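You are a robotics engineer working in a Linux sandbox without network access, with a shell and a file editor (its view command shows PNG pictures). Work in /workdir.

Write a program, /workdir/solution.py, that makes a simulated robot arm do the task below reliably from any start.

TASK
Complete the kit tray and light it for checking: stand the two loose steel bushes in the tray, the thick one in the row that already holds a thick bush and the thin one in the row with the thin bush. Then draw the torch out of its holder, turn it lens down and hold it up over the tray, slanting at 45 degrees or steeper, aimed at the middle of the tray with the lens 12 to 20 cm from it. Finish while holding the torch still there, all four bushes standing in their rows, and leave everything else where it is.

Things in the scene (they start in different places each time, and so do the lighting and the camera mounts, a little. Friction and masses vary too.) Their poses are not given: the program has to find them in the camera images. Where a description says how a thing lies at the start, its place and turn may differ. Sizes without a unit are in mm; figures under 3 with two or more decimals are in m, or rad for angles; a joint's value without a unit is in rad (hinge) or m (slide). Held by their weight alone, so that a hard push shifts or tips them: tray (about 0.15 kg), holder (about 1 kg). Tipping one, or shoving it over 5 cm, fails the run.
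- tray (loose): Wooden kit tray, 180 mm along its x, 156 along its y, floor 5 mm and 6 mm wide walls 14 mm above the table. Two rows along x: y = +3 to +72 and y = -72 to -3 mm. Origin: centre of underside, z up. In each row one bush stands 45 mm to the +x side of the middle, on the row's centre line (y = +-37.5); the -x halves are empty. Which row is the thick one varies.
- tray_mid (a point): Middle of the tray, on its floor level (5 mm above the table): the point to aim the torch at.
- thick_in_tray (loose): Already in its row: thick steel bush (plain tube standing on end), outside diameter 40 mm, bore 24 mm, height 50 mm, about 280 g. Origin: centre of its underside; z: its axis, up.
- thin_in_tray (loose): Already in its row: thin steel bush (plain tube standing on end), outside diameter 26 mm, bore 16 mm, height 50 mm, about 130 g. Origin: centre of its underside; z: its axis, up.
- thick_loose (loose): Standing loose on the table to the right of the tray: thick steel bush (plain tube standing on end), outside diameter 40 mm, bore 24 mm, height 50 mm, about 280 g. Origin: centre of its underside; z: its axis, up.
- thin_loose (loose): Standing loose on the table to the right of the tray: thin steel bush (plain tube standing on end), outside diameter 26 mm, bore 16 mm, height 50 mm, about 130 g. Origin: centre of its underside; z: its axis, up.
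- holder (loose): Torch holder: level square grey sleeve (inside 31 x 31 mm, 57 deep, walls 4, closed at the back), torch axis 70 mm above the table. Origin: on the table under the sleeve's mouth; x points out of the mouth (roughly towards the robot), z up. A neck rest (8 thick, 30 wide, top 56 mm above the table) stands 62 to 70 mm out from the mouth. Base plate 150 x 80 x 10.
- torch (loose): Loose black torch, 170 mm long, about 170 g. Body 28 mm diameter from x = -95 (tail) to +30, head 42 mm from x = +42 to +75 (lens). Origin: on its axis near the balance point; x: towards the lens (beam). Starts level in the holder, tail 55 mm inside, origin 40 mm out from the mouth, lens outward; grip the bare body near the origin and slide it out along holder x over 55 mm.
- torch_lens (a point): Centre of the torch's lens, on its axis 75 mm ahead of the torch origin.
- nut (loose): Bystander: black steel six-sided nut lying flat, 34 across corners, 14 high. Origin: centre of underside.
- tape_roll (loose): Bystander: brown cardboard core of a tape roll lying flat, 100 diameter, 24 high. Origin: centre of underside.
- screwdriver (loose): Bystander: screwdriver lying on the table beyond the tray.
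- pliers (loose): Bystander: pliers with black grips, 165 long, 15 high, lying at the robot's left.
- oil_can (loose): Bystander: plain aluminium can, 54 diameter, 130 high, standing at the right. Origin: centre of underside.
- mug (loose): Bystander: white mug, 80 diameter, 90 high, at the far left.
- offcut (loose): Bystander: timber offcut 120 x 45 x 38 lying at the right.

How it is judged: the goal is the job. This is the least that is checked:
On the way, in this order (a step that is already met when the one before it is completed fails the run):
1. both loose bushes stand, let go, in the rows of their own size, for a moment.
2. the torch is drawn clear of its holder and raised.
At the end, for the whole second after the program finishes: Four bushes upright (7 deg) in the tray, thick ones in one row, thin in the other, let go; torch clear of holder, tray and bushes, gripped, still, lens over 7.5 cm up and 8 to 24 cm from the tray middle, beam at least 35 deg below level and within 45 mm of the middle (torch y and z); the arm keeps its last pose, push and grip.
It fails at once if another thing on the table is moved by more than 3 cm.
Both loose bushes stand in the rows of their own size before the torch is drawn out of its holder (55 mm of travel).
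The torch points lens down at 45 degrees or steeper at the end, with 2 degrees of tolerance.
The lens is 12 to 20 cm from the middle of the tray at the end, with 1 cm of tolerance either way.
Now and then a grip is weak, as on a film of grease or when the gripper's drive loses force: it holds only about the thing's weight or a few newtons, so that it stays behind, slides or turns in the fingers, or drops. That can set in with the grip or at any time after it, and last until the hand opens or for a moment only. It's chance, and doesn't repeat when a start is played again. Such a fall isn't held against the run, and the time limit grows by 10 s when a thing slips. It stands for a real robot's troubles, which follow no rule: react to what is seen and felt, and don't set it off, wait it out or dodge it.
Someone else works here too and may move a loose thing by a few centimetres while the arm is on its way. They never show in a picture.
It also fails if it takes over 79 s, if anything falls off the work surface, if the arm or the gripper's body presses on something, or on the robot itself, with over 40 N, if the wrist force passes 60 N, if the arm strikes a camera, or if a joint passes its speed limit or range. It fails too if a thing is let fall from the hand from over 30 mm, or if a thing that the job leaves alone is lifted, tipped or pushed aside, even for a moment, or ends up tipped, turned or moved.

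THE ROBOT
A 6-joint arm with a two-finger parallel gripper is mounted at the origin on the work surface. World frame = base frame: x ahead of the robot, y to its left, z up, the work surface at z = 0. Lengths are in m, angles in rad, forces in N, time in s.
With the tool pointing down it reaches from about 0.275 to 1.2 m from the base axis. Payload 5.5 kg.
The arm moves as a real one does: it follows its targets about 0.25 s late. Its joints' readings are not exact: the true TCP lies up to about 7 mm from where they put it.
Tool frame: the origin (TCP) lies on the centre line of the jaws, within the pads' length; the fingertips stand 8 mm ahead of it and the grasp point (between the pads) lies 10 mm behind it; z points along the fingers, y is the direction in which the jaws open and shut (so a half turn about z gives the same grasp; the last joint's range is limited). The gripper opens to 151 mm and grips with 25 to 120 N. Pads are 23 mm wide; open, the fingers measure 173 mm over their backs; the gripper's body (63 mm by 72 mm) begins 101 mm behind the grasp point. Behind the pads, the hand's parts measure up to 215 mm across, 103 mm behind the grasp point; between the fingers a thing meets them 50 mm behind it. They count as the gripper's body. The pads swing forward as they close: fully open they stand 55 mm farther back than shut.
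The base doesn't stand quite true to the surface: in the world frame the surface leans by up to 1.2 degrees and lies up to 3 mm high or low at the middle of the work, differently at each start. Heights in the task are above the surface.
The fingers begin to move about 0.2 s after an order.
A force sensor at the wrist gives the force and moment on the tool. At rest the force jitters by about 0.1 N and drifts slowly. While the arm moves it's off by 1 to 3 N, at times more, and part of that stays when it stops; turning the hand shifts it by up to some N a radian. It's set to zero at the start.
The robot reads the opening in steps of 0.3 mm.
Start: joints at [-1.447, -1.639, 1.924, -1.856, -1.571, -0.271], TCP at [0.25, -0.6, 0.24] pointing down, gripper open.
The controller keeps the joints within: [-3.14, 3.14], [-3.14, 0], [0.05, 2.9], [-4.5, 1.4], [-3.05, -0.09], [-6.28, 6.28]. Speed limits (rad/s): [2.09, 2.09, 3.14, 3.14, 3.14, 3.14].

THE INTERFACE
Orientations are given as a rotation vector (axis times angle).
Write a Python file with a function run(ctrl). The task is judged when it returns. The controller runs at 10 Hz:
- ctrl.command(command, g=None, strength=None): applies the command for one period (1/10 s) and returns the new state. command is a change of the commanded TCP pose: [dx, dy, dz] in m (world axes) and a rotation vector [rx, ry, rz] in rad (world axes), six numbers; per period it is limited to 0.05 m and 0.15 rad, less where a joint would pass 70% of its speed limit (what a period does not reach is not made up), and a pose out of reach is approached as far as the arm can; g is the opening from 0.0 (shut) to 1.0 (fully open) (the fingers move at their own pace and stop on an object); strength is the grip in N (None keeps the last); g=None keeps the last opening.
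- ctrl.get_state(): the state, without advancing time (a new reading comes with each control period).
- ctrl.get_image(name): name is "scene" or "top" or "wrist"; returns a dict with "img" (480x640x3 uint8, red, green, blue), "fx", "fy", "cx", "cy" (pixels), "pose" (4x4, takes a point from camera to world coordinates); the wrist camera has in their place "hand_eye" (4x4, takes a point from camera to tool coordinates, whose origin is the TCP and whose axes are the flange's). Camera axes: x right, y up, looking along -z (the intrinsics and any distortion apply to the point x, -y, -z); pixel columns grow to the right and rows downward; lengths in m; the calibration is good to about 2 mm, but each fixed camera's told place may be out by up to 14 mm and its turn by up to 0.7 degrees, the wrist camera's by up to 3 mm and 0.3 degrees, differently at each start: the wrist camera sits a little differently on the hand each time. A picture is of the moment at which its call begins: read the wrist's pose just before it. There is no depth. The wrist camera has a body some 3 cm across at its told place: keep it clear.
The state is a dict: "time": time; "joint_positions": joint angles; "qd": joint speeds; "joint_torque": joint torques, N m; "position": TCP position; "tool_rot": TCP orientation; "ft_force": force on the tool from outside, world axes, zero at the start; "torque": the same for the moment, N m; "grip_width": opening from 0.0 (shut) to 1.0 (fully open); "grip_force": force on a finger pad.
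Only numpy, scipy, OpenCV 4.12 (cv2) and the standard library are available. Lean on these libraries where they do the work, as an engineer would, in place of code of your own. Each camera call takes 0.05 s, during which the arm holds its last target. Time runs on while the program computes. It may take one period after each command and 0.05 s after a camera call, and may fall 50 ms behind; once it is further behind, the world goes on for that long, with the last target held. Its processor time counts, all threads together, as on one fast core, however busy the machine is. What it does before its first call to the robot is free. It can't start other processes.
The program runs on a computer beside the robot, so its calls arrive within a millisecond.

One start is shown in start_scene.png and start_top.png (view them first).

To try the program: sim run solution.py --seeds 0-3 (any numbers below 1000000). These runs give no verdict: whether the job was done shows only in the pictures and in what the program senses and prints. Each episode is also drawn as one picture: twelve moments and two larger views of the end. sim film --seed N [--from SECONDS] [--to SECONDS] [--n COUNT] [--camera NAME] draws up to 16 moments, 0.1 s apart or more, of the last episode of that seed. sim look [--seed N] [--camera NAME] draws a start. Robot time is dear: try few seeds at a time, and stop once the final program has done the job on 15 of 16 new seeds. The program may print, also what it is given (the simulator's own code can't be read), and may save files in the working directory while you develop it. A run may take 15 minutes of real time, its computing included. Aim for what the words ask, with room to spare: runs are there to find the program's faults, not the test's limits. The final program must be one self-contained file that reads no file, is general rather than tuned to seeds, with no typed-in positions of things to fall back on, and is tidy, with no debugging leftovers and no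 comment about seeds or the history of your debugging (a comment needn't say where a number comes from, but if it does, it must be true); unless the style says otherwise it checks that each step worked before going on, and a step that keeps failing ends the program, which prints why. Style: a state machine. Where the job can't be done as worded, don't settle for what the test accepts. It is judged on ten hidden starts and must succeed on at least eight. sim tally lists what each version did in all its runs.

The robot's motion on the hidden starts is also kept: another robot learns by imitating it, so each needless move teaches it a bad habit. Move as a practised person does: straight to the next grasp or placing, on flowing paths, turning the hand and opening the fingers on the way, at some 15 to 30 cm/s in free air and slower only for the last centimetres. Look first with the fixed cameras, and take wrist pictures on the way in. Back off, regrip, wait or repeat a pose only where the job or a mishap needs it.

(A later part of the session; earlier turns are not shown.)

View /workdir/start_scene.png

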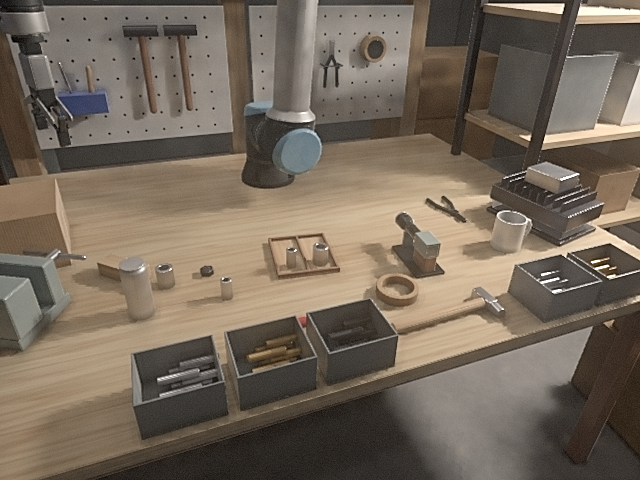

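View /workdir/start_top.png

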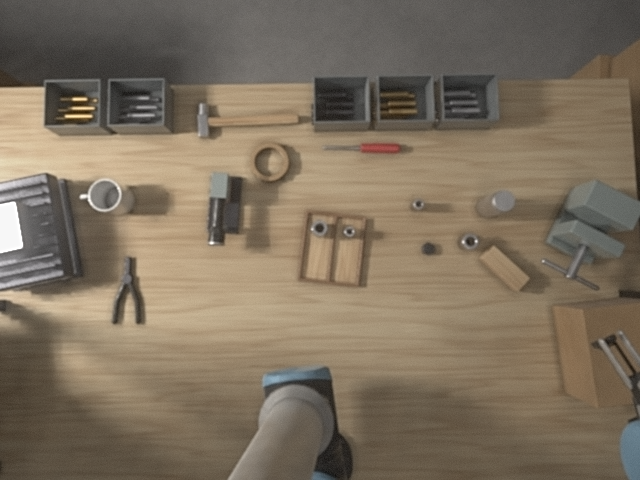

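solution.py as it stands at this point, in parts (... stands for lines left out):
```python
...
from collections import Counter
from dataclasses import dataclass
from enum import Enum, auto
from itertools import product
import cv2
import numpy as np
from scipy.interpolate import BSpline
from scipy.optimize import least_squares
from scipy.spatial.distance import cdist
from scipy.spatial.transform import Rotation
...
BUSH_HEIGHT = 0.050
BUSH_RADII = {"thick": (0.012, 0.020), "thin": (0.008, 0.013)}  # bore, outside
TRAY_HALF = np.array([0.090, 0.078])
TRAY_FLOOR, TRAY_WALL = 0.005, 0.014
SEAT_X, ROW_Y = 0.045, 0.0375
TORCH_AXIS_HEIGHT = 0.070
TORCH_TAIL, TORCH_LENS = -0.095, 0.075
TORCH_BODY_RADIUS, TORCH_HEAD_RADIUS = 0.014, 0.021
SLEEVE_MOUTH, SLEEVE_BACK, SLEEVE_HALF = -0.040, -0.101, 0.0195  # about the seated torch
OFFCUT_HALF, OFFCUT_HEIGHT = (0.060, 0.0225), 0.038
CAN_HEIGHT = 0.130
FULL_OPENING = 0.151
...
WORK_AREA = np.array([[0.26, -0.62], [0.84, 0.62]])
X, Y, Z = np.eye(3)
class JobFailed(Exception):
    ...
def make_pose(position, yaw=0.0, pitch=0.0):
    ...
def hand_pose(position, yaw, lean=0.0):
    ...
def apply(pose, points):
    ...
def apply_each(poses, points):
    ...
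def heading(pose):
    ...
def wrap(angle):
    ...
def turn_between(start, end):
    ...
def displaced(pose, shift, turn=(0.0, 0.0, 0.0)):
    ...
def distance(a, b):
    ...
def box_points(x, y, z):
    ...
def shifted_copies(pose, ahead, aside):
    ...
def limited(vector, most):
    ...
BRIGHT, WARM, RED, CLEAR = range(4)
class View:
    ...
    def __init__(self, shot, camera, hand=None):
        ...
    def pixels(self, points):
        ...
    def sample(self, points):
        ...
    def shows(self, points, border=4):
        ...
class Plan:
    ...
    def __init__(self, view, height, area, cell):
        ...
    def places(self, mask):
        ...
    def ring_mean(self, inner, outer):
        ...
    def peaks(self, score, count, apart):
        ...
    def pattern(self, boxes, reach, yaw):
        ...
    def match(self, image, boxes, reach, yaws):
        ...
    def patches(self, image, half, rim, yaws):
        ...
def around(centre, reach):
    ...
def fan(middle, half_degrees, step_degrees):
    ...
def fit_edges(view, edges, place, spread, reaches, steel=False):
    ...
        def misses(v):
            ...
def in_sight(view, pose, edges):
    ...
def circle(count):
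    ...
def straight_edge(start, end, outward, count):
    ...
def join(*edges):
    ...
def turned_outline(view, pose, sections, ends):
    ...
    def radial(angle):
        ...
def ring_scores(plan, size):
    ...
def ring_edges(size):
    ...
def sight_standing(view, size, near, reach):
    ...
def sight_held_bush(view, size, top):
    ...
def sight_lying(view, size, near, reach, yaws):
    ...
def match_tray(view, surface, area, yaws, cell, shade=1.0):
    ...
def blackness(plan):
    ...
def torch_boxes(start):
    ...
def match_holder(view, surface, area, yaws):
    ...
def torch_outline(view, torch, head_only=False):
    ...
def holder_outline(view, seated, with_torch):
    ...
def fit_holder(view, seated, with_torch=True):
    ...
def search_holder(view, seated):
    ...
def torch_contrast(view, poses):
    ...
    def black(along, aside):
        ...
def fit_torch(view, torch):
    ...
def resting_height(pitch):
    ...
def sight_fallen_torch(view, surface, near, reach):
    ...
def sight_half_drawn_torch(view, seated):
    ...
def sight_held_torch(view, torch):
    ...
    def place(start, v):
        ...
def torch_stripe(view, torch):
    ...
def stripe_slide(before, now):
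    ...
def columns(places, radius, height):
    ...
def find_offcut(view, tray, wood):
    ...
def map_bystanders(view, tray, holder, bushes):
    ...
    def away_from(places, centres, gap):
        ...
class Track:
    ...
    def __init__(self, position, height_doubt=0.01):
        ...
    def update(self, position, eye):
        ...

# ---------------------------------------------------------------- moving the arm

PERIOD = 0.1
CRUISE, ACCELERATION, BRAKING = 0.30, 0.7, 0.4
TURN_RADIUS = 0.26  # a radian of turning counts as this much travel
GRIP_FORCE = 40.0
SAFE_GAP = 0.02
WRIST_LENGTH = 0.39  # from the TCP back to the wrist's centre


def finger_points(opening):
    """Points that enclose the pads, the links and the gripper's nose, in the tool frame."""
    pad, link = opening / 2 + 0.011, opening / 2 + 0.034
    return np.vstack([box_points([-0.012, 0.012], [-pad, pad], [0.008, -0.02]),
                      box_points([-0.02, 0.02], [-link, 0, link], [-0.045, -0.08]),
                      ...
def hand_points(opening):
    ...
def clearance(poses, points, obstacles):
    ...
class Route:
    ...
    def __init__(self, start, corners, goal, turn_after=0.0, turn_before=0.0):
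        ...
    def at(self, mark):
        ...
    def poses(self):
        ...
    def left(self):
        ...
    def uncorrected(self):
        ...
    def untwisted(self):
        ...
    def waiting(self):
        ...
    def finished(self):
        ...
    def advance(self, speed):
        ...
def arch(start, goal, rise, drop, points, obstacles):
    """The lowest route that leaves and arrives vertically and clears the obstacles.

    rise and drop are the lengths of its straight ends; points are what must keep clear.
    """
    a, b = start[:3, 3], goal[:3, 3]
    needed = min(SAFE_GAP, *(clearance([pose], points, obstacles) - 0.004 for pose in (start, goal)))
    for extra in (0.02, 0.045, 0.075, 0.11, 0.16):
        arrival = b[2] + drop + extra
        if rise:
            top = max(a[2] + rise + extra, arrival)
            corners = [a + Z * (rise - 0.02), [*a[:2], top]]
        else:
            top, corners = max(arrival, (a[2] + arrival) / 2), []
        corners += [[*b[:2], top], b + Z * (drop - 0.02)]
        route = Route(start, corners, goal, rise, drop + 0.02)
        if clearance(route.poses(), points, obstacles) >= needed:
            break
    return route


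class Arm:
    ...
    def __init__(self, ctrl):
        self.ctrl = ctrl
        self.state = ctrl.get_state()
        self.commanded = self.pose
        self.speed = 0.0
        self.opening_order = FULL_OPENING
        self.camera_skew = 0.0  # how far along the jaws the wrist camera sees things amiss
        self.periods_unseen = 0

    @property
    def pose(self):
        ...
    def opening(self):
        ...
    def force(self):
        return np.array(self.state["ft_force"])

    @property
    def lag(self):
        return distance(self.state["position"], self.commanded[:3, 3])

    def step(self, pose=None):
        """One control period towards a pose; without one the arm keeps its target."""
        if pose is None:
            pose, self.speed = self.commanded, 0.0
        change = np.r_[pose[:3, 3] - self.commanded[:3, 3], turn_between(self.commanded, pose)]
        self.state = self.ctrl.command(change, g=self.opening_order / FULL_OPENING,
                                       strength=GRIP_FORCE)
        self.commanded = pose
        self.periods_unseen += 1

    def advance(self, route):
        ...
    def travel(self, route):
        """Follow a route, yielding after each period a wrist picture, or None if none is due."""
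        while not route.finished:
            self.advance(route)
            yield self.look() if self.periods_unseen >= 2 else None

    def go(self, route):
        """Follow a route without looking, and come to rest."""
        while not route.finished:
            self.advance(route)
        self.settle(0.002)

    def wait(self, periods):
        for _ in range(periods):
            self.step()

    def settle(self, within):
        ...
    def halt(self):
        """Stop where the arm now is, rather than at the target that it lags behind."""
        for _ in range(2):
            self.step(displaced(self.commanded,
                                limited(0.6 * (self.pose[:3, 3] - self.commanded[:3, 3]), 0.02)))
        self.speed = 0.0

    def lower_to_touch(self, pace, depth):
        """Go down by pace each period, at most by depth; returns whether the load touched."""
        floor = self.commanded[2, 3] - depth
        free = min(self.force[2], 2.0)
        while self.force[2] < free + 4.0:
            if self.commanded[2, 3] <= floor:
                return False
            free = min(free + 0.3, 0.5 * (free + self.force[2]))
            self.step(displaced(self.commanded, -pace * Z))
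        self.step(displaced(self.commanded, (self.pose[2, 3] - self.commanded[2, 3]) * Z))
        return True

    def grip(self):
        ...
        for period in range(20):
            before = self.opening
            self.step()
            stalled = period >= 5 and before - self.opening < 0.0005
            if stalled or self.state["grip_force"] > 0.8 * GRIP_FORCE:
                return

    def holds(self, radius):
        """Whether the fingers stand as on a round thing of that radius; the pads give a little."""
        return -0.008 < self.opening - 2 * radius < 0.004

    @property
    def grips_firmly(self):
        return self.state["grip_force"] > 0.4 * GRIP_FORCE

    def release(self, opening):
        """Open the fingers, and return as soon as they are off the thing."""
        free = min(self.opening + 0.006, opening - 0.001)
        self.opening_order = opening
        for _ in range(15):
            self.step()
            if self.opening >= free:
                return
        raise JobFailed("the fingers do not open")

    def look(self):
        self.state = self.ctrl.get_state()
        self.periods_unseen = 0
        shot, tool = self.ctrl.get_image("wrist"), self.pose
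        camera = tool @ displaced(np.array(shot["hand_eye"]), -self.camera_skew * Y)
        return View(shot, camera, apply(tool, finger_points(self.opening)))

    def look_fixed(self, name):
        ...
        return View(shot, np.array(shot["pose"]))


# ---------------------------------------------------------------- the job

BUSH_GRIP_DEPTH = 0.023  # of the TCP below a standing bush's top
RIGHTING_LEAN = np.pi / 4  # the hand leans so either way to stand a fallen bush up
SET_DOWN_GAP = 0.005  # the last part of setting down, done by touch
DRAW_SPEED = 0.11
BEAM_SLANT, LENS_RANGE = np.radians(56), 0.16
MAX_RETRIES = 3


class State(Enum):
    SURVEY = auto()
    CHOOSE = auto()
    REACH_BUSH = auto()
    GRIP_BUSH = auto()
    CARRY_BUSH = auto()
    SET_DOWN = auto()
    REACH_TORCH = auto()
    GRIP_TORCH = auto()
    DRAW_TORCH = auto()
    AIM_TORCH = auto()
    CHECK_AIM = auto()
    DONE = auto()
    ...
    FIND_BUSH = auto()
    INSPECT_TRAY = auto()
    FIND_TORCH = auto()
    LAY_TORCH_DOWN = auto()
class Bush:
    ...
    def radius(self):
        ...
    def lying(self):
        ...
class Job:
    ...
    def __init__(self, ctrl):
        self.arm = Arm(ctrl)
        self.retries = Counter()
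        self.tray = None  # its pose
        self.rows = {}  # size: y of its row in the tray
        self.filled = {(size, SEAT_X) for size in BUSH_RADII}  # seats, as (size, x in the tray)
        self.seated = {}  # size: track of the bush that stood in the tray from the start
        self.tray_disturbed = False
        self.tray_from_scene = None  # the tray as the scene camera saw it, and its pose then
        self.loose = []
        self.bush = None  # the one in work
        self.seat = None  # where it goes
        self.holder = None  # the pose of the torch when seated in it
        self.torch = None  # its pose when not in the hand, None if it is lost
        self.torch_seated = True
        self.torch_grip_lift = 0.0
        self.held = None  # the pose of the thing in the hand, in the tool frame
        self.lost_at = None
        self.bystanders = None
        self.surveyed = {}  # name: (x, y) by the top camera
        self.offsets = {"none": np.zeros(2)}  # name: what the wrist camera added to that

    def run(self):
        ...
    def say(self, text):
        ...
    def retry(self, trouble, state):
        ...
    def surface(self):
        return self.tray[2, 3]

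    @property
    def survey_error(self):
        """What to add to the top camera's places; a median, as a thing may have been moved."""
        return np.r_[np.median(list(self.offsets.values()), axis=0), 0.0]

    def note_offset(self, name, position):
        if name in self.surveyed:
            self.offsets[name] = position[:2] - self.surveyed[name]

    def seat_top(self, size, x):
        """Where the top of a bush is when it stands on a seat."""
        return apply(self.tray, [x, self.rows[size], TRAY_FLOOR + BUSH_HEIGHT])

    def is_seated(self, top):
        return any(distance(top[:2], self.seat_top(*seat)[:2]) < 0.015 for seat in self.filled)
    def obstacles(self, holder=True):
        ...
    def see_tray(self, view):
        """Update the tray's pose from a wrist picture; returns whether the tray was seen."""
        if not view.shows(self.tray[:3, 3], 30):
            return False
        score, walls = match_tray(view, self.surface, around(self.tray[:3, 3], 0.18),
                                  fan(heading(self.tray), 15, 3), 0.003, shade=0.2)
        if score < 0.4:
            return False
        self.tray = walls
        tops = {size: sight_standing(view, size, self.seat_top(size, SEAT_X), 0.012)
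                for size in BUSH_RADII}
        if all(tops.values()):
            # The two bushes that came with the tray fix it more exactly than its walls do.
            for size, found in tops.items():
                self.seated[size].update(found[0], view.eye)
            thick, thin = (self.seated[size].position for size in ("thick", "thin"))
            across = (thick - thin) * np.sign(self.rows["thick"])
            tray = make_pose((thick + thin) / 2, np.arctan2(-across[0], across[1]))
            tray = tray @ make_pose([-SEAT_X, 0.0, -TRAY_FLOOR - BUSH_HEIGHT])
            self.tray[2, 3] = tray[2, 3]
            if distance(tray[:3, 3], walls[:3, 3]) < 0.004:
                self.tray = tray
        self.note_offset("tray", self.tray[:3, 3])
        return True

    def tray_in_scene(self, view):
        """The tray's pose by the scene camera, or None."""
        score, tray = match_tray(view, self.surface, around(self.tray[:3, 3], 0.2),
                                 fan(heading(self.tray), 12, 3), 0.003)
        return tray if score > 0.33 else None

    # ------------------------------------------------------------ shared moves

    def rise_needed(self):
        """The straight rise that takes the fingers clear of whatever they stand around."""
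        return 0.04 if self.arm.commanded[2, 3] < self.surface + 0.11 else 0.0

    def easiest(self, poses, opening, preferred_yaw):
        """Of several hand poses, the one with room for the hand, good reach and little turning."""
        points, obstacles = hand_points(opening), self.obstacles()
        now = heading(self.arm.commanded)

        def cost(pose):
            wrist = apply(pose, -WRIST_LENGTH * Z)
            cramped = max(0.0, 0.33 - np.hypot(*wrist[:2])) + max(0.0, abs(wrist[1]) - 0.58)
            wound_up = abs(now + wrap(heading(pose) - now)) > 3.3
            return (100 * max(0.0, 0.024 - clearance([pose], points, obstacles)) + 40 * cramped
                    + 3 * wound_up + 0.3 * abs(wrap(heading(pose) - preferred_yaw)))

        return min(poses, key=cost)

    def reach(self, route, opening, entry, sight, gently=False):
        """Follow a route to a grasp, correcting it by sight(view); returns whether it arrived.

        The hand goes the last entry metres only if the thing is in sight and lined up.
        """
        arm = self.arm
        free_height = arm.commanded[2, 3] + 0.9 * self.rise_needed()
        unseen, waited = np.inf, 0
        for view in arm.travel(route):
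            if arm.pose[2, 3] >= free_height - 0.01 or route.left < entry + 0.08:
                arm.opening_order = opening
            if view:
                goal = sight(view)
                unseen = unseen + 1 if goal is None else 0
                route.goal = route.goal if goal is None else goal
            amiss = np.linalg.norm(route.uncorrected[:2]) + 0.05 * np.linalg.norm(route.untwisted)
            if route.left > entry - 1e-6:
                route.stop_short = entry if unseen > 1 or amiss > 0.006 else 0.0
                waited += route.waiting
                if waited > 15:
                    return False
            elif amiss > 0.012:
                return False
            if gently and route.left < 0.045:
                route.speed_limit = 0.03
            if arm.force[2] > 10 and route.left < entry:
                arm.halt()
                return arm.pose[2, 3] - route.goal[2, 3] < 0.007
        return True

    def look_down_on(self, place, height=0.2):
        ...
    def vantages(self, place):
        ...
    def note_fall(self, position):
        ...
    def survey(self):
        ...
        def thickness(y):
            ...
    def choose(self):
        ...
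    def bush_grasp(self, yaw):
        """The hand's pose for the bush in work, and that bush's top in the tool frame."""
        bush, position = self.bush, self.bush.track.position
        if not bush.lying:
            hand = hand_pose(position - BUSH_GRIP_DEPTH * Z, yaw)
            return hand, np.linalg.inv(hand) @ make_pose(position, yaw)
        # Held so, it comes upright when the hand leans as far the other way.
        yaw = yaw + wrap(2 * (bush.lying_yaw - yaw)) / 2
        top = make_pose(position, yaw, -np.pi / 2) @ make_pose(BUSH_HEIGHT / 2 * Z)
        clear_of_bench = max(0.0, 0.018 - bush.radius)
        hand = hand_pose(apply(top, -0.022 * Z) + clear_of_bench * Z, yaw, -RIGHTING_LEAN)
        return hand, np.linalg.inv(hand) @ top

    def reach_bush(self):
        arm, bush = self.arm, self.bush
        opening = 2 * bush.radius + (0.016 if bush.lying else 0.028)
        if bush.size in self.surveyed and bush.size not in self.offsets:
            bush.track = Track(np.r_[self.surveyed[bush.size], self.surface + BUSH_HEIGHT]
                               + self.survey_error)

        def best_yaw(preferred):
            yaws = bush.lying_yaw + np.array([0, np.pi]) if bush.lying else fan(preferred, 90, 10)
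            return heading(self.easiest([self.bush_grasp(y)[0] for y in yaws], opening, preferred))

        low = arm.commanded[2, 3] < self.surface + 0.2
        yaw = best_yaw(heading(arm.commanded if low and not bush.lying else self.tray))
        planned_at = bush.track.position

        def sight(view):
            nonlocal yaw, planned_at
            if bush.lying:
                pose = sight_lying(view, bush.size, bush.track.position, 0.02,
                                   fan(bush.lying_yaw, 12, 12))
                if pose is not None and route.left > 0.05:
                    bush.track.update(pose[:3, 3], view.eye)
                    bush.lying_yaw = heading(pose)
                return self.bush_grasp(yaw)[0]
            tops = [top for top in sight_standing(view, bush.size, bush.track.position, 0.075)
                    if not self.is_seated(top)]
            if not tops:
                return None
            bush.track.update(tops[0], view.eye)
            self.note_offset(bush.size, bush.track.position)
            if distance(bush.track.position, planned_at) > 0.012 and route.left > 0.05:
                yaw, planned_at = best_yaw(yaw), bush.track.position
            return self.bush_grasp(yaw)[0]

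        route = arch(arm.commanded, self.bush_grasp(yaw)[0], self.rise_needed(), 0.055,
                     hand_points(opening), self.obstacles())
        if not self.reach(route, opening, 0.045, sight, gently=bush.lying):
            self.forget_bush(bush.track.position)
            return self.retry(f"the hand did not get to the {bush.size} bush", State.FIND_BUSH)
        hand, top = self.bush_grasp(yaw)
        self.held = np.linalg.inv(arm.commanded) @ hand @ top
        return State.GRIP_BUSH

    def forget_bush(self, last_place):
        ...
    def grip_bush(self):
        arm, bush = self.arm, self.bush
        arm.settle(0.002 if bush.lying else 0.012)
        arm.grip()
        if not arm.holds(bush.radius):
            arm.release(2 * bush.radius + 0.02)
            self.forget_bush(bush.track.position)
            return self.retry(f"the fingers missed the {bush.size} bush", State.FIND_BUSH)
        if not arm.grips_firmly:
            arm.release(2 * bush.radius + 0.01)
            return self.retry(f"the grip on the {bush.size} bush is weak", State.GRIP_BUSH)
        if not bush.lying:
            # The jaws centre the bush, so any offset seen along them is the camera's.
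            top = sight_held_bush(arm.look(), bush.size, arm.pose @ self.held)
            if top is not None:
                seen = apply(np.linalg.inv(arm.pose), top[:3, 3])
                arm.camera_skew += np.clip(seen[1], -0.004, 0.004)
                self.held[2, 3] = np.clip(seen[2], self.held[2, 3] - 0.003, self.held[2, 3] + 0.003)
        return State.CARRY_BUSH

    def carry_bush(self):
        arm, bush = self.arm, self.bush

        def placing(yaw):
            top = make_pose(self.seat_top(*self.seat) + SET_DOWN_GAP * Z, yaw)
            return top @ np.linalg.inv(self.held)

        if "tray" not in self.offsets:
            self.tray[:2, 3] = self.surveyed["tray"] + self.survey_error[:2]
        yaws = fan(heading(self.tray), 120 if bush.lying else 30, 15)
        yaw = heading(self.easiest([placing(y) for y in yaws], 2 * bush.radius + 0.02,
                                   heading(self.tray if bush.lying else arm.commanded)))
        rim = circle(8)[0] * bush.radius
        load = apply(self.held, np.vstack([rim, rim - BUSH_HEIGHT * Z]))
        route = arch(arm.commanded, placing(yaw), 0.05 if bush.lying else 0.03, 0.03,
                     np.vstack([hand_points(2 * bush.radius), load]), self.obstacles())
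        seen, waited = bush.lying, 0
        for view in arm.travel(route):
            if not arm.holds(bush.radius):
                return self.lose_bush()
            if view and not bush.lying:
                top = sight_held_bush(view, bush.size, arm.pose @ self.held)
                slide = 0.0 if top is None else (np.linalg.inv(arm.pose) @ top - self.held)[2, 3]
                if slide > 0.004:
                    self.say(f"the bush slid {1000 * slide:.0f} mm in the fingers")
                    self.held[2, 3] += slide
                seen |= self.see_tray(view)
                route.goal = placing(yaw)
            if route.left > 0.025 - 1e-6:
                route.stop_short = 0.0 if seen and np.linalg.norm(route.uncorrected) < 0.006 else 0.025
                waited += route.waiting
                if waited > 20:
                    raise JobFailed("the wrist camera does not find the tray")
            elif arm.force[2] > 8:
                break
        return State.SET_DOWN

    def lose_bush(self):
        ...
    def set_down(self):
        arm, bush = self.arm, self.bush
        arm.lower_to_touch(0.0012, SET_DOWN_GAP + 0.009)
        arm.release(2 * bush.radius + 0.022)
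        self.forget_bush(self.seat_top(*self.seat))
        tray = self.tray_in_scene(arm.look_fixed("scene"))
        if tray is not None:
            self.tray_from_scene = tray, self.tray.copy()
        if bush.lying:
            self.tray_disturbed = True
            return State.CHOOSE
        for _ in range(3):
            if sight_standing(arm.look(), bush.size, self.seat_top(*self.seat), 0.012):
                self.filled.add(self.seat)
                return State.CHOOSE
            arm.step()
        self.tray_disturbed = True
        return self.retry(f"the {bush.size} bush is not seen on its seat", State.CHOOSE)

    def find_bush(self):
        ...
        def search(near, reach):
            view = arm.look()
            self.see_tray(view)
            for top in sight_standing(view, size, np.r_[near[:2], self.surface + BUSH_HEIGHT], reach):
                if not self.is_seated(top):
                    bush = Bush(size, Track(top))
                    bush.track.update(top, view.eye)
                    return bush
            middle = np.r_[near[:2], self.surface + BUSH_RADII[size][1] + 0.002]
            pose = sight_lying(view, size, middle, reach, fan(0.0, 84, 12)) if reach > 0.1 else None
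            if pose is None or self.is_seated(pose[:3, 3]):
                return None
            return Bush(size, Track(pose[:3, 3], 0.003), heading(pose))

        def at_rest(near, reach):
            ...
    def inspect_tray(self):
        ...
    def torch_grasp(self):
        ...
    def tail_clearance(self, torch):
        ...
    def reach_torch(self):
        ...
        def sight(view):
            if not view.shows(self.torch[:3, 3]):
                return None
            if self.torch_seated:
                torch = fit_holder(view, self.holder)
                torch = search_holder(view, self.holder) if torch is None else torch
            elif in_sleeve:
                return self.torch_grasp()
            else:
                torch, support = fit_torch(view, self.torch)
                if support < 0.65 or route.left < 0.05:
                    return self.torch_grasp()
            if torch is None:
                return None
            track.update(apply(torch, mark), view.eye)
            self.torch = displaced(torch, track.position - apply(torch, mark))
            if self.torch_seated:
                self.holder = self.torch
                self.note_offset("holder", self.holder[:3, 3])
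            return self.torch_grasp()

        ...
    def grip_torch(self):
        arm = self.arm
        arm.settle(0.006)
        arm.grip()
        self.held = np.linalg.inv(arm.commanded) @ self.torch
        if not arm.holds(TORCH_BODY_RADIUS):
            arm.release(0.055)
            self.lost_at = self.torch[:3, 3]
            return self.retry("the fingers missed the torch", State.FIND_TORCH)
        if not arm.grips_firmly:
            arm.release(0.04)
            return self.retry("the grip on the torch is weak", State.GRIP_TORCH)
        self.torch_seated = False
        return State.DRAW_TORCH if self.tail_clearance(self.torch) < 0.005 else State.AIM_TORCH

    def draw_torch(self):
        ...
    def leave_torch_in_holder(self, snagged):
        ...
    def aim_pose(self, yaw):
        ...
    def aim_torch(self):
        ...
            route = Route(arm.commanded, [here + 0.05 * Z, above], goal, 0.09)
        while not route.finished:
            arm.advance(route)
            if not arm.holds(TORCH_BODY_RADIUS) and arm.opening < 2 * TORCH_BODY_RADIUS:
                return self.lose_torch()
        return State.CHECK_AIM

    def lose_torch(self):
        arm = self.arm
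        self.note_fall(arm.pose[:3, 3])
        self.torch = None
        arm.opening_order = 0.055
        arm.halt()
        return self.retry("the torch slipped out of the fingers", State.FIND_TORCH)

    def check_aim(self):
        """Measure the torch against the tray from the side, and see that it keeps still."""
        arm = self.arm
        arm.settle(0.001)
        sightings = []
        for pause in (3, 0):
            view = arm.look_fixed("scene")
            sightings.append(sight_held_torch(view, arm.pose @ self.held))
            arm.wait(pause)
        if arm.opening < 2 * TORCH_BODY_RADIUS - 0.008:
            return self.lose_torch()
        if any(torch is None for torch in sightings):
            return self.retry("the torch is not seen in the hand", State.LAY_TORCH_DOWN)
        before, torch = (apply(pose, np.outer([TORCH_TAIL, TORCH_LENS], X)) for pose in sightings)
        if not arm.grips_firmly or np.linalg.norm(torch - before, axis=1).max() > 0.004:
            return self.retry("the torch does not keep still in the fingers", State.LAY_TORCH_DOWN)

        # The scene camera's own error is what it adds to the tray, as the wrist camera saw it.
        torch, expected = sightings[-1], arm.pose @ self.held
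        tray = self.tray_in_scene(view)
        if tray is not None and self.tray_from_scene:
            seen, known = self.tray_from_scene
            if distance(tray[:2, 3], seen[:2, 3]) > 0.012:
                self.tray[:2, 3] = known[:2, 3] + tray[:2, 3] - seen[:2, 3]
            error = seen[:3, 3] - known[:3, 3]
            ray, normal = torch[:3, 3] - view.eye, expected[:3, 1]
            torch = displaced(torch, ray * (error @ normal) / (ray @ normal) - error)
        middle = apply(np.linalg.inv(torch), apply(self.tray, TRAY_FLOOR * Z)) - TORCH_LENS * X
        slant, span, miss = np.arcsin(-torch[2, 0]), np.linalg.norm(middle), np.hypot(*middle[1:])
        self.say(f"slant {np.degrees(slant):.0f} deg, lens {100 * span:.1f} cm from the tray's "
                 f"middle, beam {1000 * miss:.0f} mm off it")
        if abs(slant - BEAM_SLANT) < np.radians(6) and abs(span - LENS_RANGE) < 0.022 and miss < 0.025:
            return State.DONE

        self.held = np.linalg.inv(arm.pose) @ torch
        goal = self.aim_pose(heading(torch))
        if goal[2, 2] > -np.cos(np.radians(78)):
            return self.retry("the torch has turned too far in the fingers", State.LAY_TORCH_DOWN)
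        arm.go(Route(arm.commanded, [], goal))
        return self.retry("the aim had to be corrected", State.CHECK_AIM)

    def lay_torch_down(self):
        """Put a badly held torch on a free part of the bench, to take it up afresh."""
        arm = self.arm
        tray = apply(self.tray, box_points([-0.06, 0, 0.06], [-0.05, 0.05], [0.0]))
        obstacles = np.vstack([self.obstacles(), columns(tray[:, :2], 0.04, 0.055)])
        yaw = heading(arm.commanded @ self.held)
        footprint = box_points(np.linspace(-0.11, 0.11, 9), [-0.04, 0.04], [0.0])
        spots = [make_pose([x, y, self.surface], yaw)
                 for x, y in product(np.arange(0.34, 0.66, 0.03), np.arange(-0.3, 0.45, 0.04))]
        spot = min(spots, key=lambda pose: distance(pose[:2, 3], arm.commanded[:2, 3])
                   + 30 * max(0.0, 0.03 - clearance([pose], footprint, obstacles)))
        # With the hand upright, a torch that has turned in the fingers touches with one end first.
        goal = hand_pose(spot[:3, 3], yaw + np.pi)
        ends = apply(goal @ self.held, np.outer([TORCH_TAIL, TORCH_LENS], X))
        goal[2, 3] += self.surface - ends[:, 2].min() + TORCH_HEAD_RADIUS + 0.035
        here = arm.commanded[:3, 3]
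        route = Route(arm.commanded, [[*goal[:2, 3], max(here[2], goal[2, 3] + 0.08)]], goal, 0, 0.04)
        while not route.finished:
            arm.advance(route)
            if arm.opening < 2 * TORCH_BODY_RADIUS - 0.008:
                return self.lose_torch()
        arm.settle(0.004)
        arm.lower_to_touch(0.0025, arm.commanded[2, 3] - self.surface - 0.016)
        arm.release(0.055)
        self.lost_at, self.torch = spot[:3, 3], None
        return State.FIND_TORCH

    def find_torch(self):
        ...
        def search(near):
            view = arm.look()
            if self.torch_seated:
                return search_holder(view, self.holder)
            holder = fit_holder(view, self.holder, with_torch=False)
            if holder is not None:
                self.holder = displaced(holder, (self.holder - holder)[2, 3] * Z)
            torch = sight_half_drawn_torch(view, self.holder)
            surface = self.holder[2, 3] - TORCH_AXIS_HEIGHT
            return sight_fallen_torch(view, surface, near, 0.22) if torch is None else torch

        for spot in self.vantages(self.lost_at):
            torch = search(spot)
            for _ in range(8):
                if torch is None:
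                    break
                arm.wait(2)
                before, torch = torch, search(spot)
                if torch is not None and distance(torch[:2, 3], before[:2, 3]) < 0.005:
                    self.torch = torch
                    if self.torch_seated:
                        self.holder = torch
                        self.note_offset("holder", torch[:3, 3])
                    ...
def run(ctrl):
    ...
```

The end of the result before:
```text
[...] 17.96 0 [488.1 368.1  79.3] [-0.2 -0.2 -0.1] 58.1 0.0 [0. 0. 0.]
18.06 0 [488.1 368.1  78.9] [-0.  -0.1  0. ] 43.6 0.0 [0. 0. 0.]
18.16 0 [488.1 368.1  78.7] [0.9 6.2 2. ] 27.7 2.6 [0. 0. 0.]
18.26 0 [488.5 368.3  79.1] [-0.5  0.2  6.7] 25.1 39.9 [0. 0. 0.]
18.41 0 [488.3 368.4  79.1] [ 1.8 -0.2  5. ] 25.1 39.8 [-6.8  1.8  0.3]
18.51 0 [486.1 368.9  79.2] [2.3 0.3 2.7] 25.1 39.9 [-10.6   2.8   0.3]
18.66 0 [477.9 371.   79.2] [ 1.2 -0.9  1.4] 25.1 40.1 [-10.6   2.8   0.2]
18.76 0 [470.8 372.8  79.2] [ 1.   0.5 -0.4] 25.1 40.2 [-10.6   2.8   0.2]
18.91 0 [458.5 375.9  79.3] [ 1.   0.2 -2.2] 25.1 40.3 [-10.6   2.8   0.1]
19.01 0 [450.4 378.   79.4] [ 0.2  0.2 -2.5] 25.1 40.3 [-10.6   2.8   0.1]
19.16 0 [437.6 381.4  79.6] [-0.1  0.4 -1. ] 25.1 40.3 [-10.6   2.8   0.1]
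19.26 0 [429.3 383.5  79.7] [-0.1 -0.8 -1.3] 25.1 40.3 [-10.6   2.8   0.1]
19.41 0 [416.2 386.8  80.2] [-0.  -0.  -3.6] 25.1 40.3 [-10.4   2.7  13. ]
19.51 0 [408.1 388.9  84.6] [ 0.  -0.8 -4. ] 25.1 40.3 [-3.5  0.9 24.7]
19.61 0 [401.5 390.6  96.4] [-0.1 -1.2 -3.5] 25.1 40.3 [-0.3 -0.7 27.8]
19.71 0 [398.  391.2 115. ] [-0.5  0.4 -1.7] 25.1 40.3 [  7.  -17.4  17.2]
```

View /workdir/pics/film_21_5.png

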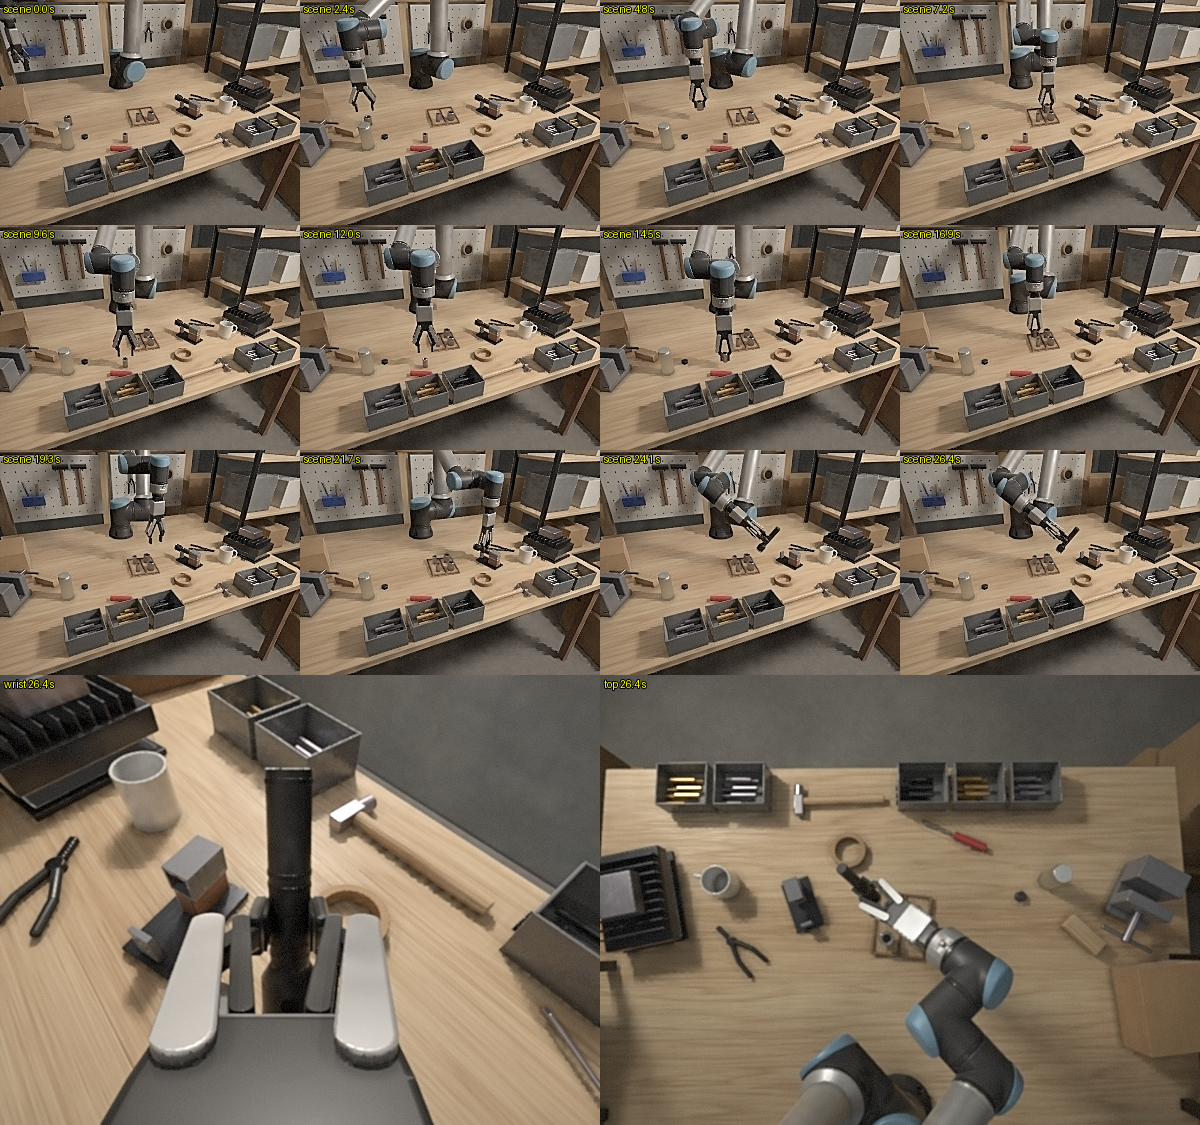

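```bash
cd /workdir; python3 - <<'E'
s=open('src/d_arm.py').read()
a=s.index("    def lower_to_touch("); b=s.index("    def holds(")
s=s[:a]+'''    def lower_to_touch(self, lead, floor):
        """Go down until the load touches, but not below floor; returns whether it touched.

        The target stays only lead below the arm, which limits both the pace and the push.
        """
        free = min(self.force[2], 2.0)
        for _ in range(80):
            height = self.pose[2, 3]
            if self.force[2] > free + 4.0:
                self.commanded_ease = None
                return True
            if height < floor + 0.001:
                break
            free = min(free + 0.3, 0.5 * (free + self.force[2]))
            self.step_to_height(min(self.commanded[2, 3], max(height - lead, floor)))
        return False

    def step_to_height(self, height):
        self.step(displaced(self.commanded, (height - self.commanded[2, 3]) * Z))

    def grip(self, ease=0.0):
        """Close the fingers until they press or stop.

        The pads swing forward as they close; rising by ease each period keeps them from
        driving the thing into the bench.
        """
        self.opening_order = 0.0
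        for period in range(20):
            before = self.opening
            self.step_to_height(self.commanded[2, 3] + ease * (period < 4))
            stalled = period >= 5 and before - self.opening < 0.0005
            if stalled or self.state["grip_force"] > 0.75 * GRIP_FORCE:
                break
        self.free_height = self.commanded[2, 3] + FINGER_RISE

'''.replace("                self.commanded_ease = None\n","")+s[b:]
s=s.replace("> 0.4 * GRIP_FORCE","> 0.6 * GRIP_FORCE")
s=s.replace('''        self.opening_order = opening
        for _ in range(15):
            self.step()
''','''        self.opening_order = opening
        height = self.pose[2, 3] if self.force[2] > 3 else self.commanded[2, 3]
        self.free_height = height + FINGER_RISE
        for _ in range(15):
            self.step_to_height(height)
''').replace('"""Open the fingers, and return as soon as they are off the thing."""','"""Stop pushing, open the fingers, and return as soon as they are off the thing."""')
s=s.replace("        self.periods_unseen = 0\n\n","        self.periods_unseen = 0\n        self.free_height = 0.0  # above it the fingers are clear of what they last held\n\n")
s=s.replace("SAFE_GAP = 0.02\n","SAFE_GAP = 0.02\nFINGER_RISE = 0.042  # takes the fingers off the top of what they held\n")
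s=s.replace('''    def step(self, pose=None):''','''    @property
    def rise_needed(self):
        return max(0.0, self.free_height - self.commanded[2, 3])

    def step(self, pose=None):''')
s=s.replace('''    a, b = start[:3, 3], goal[:3, 3]
''','''    a, b = start[:3, 3], goal[:3, 3]
    if distance(a[:2], b[:2]) < 0.03 and not rise and a[2] > b[2] + drop:
        return Route(start, [[*b[:2], a[2]], b + Z * (drop - 0.02)], goal, 0.0, drop)
''').replace("corners = [a + Z * (rise - 0.02), [*a[:2], top]]","corners = [a + Z * max(rise - 0.02, rise / 3), [*a[:2], top]]")
open('src/d_arm.py','w').write(s)

s=open('src/e_job.py').read()
a=s.index("    def rise_needed("); b=s.index("    def easiest(")
s=s[:a]+s[b:]
s=s.replace("        free_height = arm.commanded[2, 3] + 0.9 * self.rise_needed()\n","")
s=s.replace("if arm.pose[2, 3] >= free_height - 0.01 or route.left < entry + 0.08:","if arm.pose[2, 3] > arm.free_height - 0.015 or route.left < entry + 0.08:")
s=s.replace("self.rise_needed()","arm.rise_needed")
s=s.replace("SET_DOWN_GAP = 0.005","SET_DOWN_GAP = 0.004")
s=s.replace('''        hand, top = self.bush_grasp(yaw)
        self.held = np.linalg.inv(arm.commanded) @ hand @ top
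''','''        hand, top = self.bush_grasp(yaw)
        self.picked_from = hand @ top
''')
s=s.replace('''        arm.grip()
        if not arm.holds(bush.radius):''','''        arm.grip(ease=0.0007)
        self.held = np.linalg.inv(arm.pose) @ self.picked_from
        self.held[1, 3] = 0.0
        if not arm.holds(bush.radius):''')
a=s.index("        if not bush.lying:\n            # The jaws centre"); b=s.index("    def carry_bush(")
s=s[:a]+'''        return State.CARRY_BUSH

    def held_bush_depth(self, view, expected):
        """How far ahead of the TCP the held bush's top seems to be, or None if it is not seen."""
        arm, top = self.arm, self.held.copy()
        top[2, 3] = expected
        top = sight_held_bush(view, self.bush.size, arm.pose @ top)
        if top is None:
            return None
        # The jaws centre the bush, so any offset seen along them is the camera's.
        _, aside, ahead = apply(np.linalg.inv(arm.pose), top[:3, 3])
        arm.camera_skew = np.clip(arm.camera_skew + 0.5 * aside, -0.005, 0.005)
        return ahead

'''+s[b:]
s=s.replace('''        seen, waited = bush.lying, 0
        for view in arm.travel(route):
            if not arm.holds(bush.radius):
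                return self.lose_bush()
            if view and not bush.lying:
                top = sight_held_bush(view, bush.size, arm.pose @ self.held)
                slide = 0.0 if top is None else (np.linalg.inv(arm.pose) @ top - self.held)[2, 3]
                if slide > 0.004:
                    self.say(f"the bush slid {1000 * slide:.0f} mm in the fingers")
                    self.held[2, 3] += slide
''','''        depth = None if bush.lying else self.held_bush_depth(arm.look(), self.held[2, 3])
        depth = self.held[2, 3] if depth is None else depth
        grasp, seen, waited = arm.commanded, bush.lying, 0
        for view in arm.travel(route):
            if not arm.holds(bush.radius):
                return self.lose_bush()
            if not arm.grips_firmly and route.done < 0.03:
                arm.step(displaced(grasp, 0.5 * route.done * Z))
                arm.lower_to_touch(0.003, grasp[2, 3] - 0.002)
                arm.release(2 * bush.radius + 0.012)
                arm.go(Route(arm.commanded, [], grasp))
                return self.retry(f"the grip on the {bush.size} bush gave way", State.GRIP_BUSH)
            if view and not bush.lying:
                now = self.held_bush_depth(view, depth)
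                if now is not None and now > depth + 0.004:
                    self.say(f"the bush slid {1000 * (now - depth):.0f} mm in the fingers")
                    self.held[2, 3] += now - depth
                    depth = now
''')
s=s.replace("arm.lower_to_touch(0.0012, SET_DOWN_GAP + 0.009)","arm.lower_to_touch(0.002, arm.commanded[2, 3] - SET_DOWN_GAP - 0.006)")
s=s.replace("arm.lower_to_touch(0.0025, arm.commanded[2, 3] - self.surface - 0.016)","arm.lower_to_touch(0.004, self.surface + 0.014)")
s=s.replace("        self.seat = None  # where it goes\n","        self.picked_from = None  # the pose of its top before it was gripped\n        self.seat = None  # where it goes\n")
s=s.replace('''                    bush = Bush(size, Track(top))
''','''                    bush = Bush(size, Track([*top[:2], level + BUSH_HEIGHT], 0.003))
''').replace("np.r_[near[:2], self.surface + BUSH_HEIGHT], reach)","np.r_[near[:2], level + BUSH_HEIGHT], reach)").replace('''            self.see_tray(view)
            for top in''','''            self.see_tray(view)
            level = self.level_at(near)
            for top in''').replace("self.surface + BUSH_RADII[size][1] + 0.002]","level + BUSH_RADII[size][1] + 0.002]")
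s=s.replace('''    def seat_top(self''','''    def level_at(self, place):
        """The height of the bench at a place, from the heights measured nearest to it."""
        levels = np.array(list(self.levels.values()) or [np.zeros(3)])
        weights = 1 / (np.sum((levels[:, :2] - place[:2]) ** 2, axis=1) + 0.03 ** 2)
        return np.average(levels[:, 2], weights=weights)

    def seat_top(self''')
s=s.replace('''    def note_offset(self, name, position):
        if name in self.surveyed:
            self.offsets[name] = position[:2] - self.surveyed[name]
''','''    def note_sighting(self, name, position, height):
        """Learn from where the wrist camera found a surveyed thing, height above the bench."""
        if name in self.surveyed:
            self.offsets[name] = position[:2] - self.surveyed[name]
            self.levels[name] = position - height * Z
''').replace('self.note_offset("tray", self.tray[:3, 3])','self.note_sighting("tray", self.tray[:3, 3], 0.0)').replace("self.note_offset(bush.size, bush.track.position)","self.note_sighting(bush.size, bush.track.position, BUSH_HEIGHT)").replace('self.note_offset("holder", self.holder[:3, 3])','self.note_sighting("holder", self.holder[:3, 3], TORCH_AXIS_HEIGHT)').replace('self.note_offset("holder", torch[:3, 3])','self.note_sighting("holder", torch[:3, 3], TORCH_AXIS_HEIGHT)')
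s=s.replace("  # name: what the wrist camera added to that\n","  # name: what the wrist camera added to that\n        self.levels = {}  # name: the point of the bench that it stood on\n")
s=s.replace('''            surface = self.holder[2, 3] - TORCH_AXIS_HEIGHT
            return sight_fallen_torch(view, surface, near, 0.22) if torch is None else torch''','''            if torch is None:
                torch = sight_fallen_torch(view, self.level_at(near), near, 0.22)
            return torch''')
s=s.replace('''        while not route.finished:
            arm.advance(route)
            if not arm.holds(TORCH_BODY_RADIUS) and arm.opening < 2 * TORCH_BODY_RADIUS:
                return self.lose_torch()
''','''        weak = 0
        while not route.finished:
            arm.advance(route)
            if self.torch_is_gone():
                return self.lose_torch()
            weak = 0 if arm.grips_firmly else weak + 1
            if weak > 3 and route.done > 0.08:
                arm.halt()
                return self.retry("the grip on the torch stays weak", State.LAY_TORCH_DOWN)
''').replace("if arm.opening < 2 * TORCH_BODY_RADIUS - 0.008:","if self.torch_is_gone():").replace('''    def lose_torch(self):''','''    def torch_is_gone(self):
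        return self.arm.opening < 2 * TORCH_BODY_RADIUS - 0.008

    def lose_torch(self):''')
open('src/e_job.py','w').write(s)
E
cat > dbg.py <<'E'

class Job(Job):
    def set_down(self):
        a=self.arm; z=a.commanded[2,3]-SET_DOWN_GAP; old=a.release
        def rel(o):
            print('      contact %.1f mm from estimate, F %.1f; tray z %.1f; yaw %.0f'%(1000*(a.pose[2,3]-z),a.force[2],1000*self.surface,np.degrees(heading(a.pose)))); old(o)
        a.release=rel
        try: return super().set_down()
        finally: a.release=old
    def grip_torch(self):
        r=super().grip_torch()
        print('      levels',{k:round(1000*float(v[2]),1) for k,v in self.levels.items()},'skew %.1f'%(1000*self.arm.camera_skew),'width %.1f'%(1000*self.arm.opening),self.arm.force.round(1))
        return r
E
cat > mk.sh <<'E'
cd /workdir; cat src/[a-e]_*.py > solution.py; cat solution.py dbg.py harness.py > dev.py
E
sh mk.sh; sim run dev.py --seeds 10-15 | grep -v "GRIP_\|CARRY\|SURVEY\|DRAW\|AIM\|printed\|drawn"
```

```text
seed 10: ran (26.02 s, 0.23 s of it while the program computed)
  peaks (forces smoothed over 0.04 s; joint_speed as a share of its limit): {'wrist_N': 10.2, 'joint_speed': 0.54}
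      0.0 s  REACH_BUSH
      5.2 s  SET_DOWN
          contact 0.4 mm from estimate, F 7.0; tray z 4.3; yaw -12
      6.6 s  REACH_BUSH
     11.7 s  the grip on the thin bush gave way
     14.6 s  SET_DOWN
          contact -0.6 mm from estimate, F 5.4; tray z 3.1; yaw -12
     16.2 s  REACH_TORCH
          levels {'thick': 1.9, 'tray': 3.1, 'thin': 0.9, 'holder': 6.7} skew -1.7 width 25.4 [-1.3 -0.1  6.8]
     24.4 s  slant 56 deg, lens 16.3 cm from the tray's middle, beam 5 mm off it
     24.4 s  DONE
    log data/run_1799215067_840
seed 11: ran (25.77 s, 0.22 s of it while the program computed)
  peaks (forces smoothed over 0.04 s; joint_speed as a share of its limit): {'wrist_N': 13.82, 'joint_speed': 0.6}
      0.0 s  REACH_BUSH
      5.3 s  SET_DOWN
          contact -1.2 mm from estimate, F 8.3; tray z 0.0; yaw -46
      7.0 s  REACH_BUSH
     11.3 s  SET_DOWN
          contact 2.2 mm from estimate, F 6.0; tray z -2.8; yaw -16
     12.4 s  REACH_TORCH
          levels {'thick': 1.6, 'tray': -2.8, 'thin': -0.9, 'holder': -0.1} skew 1.7 width 25.1 [-1.1  0.2  7.3]
     16.8 s  the torch stayed behind in its holder
     16.8 s  FIND_TORCH
     18.4 s  REACH_TORCH
          levels {'thick': 1.6, 'tray': -2.8, 'thin': -0.9, 'holder': -0.1} skew 1.7 width 25.1 [-0.9 -0.2  6.4]
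     24.2 s  slant 56 deg, lens 16.5 cm from the tray's middle, beam 5 mm off it
     24.2 s  DONE
    log data/run_1799215079_946
seed 12: stopped at 26.94 s: the force at the wrist passed 60 N (26.94 s, 0.18 s of it while the program computed)
  peaks (forces smoothed over 0.04 s; joint_speed as a share of its limit): {'wrist_N': 68.44, 'joint_speed': 0.62}
      0.0 s  REACH_BUSH
      6.0 s  SET_DOWN
          contact -5.4 mm from estimate, F -1.0; tray z 7.1; yaw -42
      8.3 s  REACH_BUSH
     14.2 s  SET_DOWN
          contact -4.4 mm from estimate, F 9.9; tray z 7.1; yaw -41
     16.3 s  REACH_TORCH
          levels {'thin': 2.7, 'tray': 7.1, 'thick': 9.4, 'holder': 8.4} skew -0.1 width 24.9 [-1.8  0.2  7.7]
     23.6 s  slant 57 deg, lens 12.3 cm from the tray's middle, beam 55 mm off it
     24.8 s  the aim had to be corrected
     25.2 s  the torch is not seen in the hand
     25.2 s  LAY_TORCH_DOWN
seed 13: ran (23.88 s, 0.23 s of it while the program computed)
  peaks (forces smoothed over 0.04 s; joint_speed as a share of its limit): {'wrist_N': 17.22, 'joint_speed': 0.49}; upsets: ['thick_loose was moved 32 mm at 1.8 s']
      0.0 s  REACH_BUSH
      6.0 s  SET_DOWN
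          contact -1.9 mm from estimate, F 11.4; tray z 4.1; yaw -8
      7.5 s  REACH_BUSH
     12.5 s  SET_DOWN
          contact 0.5 mm from estimate, F 9.5; tray z 3.7; yaw -9
     13.9 s  REACH_TORCH
          levels {'thick': 1.6, 'tray': 3.7, 'thin': 2.3, 'holder': 8.4} skew 2.3 width 25.1 [-0.4 -0.5  6.8]
     22.3 s  slant 56 deg, lens 15.6 cm from the tray's middle, beam 2 mm off it
     22.3 s  DONE
    log data/run_1799215052_510
seed 14: ran (25.39 s, 0.29 s of it while the program computed)
  peaks (forces smoothed over 0.04 s; joint_speed as a share of its limit): {'wrist_N': 17.47, 'joint_speed': 0.54}
      0.0 s  REACH_BUSH
      7.4 s  SET_DOWN
          contact -1.3 mm from estimate, F 2.7; tray z 2.3; yaw 42
      9.0 s  REACH_BUSH
     14.8 s  SET_DOWN
          contact -2.3 mm from estimate, F 6.9; tray z 2.2; yaw 12
     16.7 s  REACH_TORCH
          levels {'thick': 5.9, 'tray': 2.2, 'thin': 2.3, 'holder': 2.5} skew 1.0 width 25.1 [-2.2 -0.5  8. ]
     23.8 s  slant 57 deg, lens 16.1 cm from the tray's middle, beam 3 mm off it
     23.8 s  DONE
    log data/run_1799215099_219
seed 15: ran (24.99 s, 0.29 s of it while the program computed)
  peaks (forces smoothed over 0.04 s; joint_speed as a share of its limit): {'wrist_N': 11.89, 'joint_speed': 0.55}
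      0.0 s  REACH_BUSH
      6.7 s  SET_DOWN
          contact -0.8 mm from estimate, F 5.7; tray z 4.2; yaw -46
      7.9 s  REACH_BUSH
     14.0 s  SET_DOWN
          contact -1.9 mm from estimate, F 5.7; tray z 3.9; yaw -46
     15.7 s  REACH_TORCH
          levels {'thin': -4.0, 'tray': 3.9, 'thick': -2.7, 'holder': 10.1} skew -2.4 width 25.1 [-2.1 -0.2  7.6]
     23.4 s  slant 57 deg, lens 15.9 cm from the tray's middle, beam 3 mm off it
     23.4 s  DONE
    log data/run_1799215120_186
6 run
```

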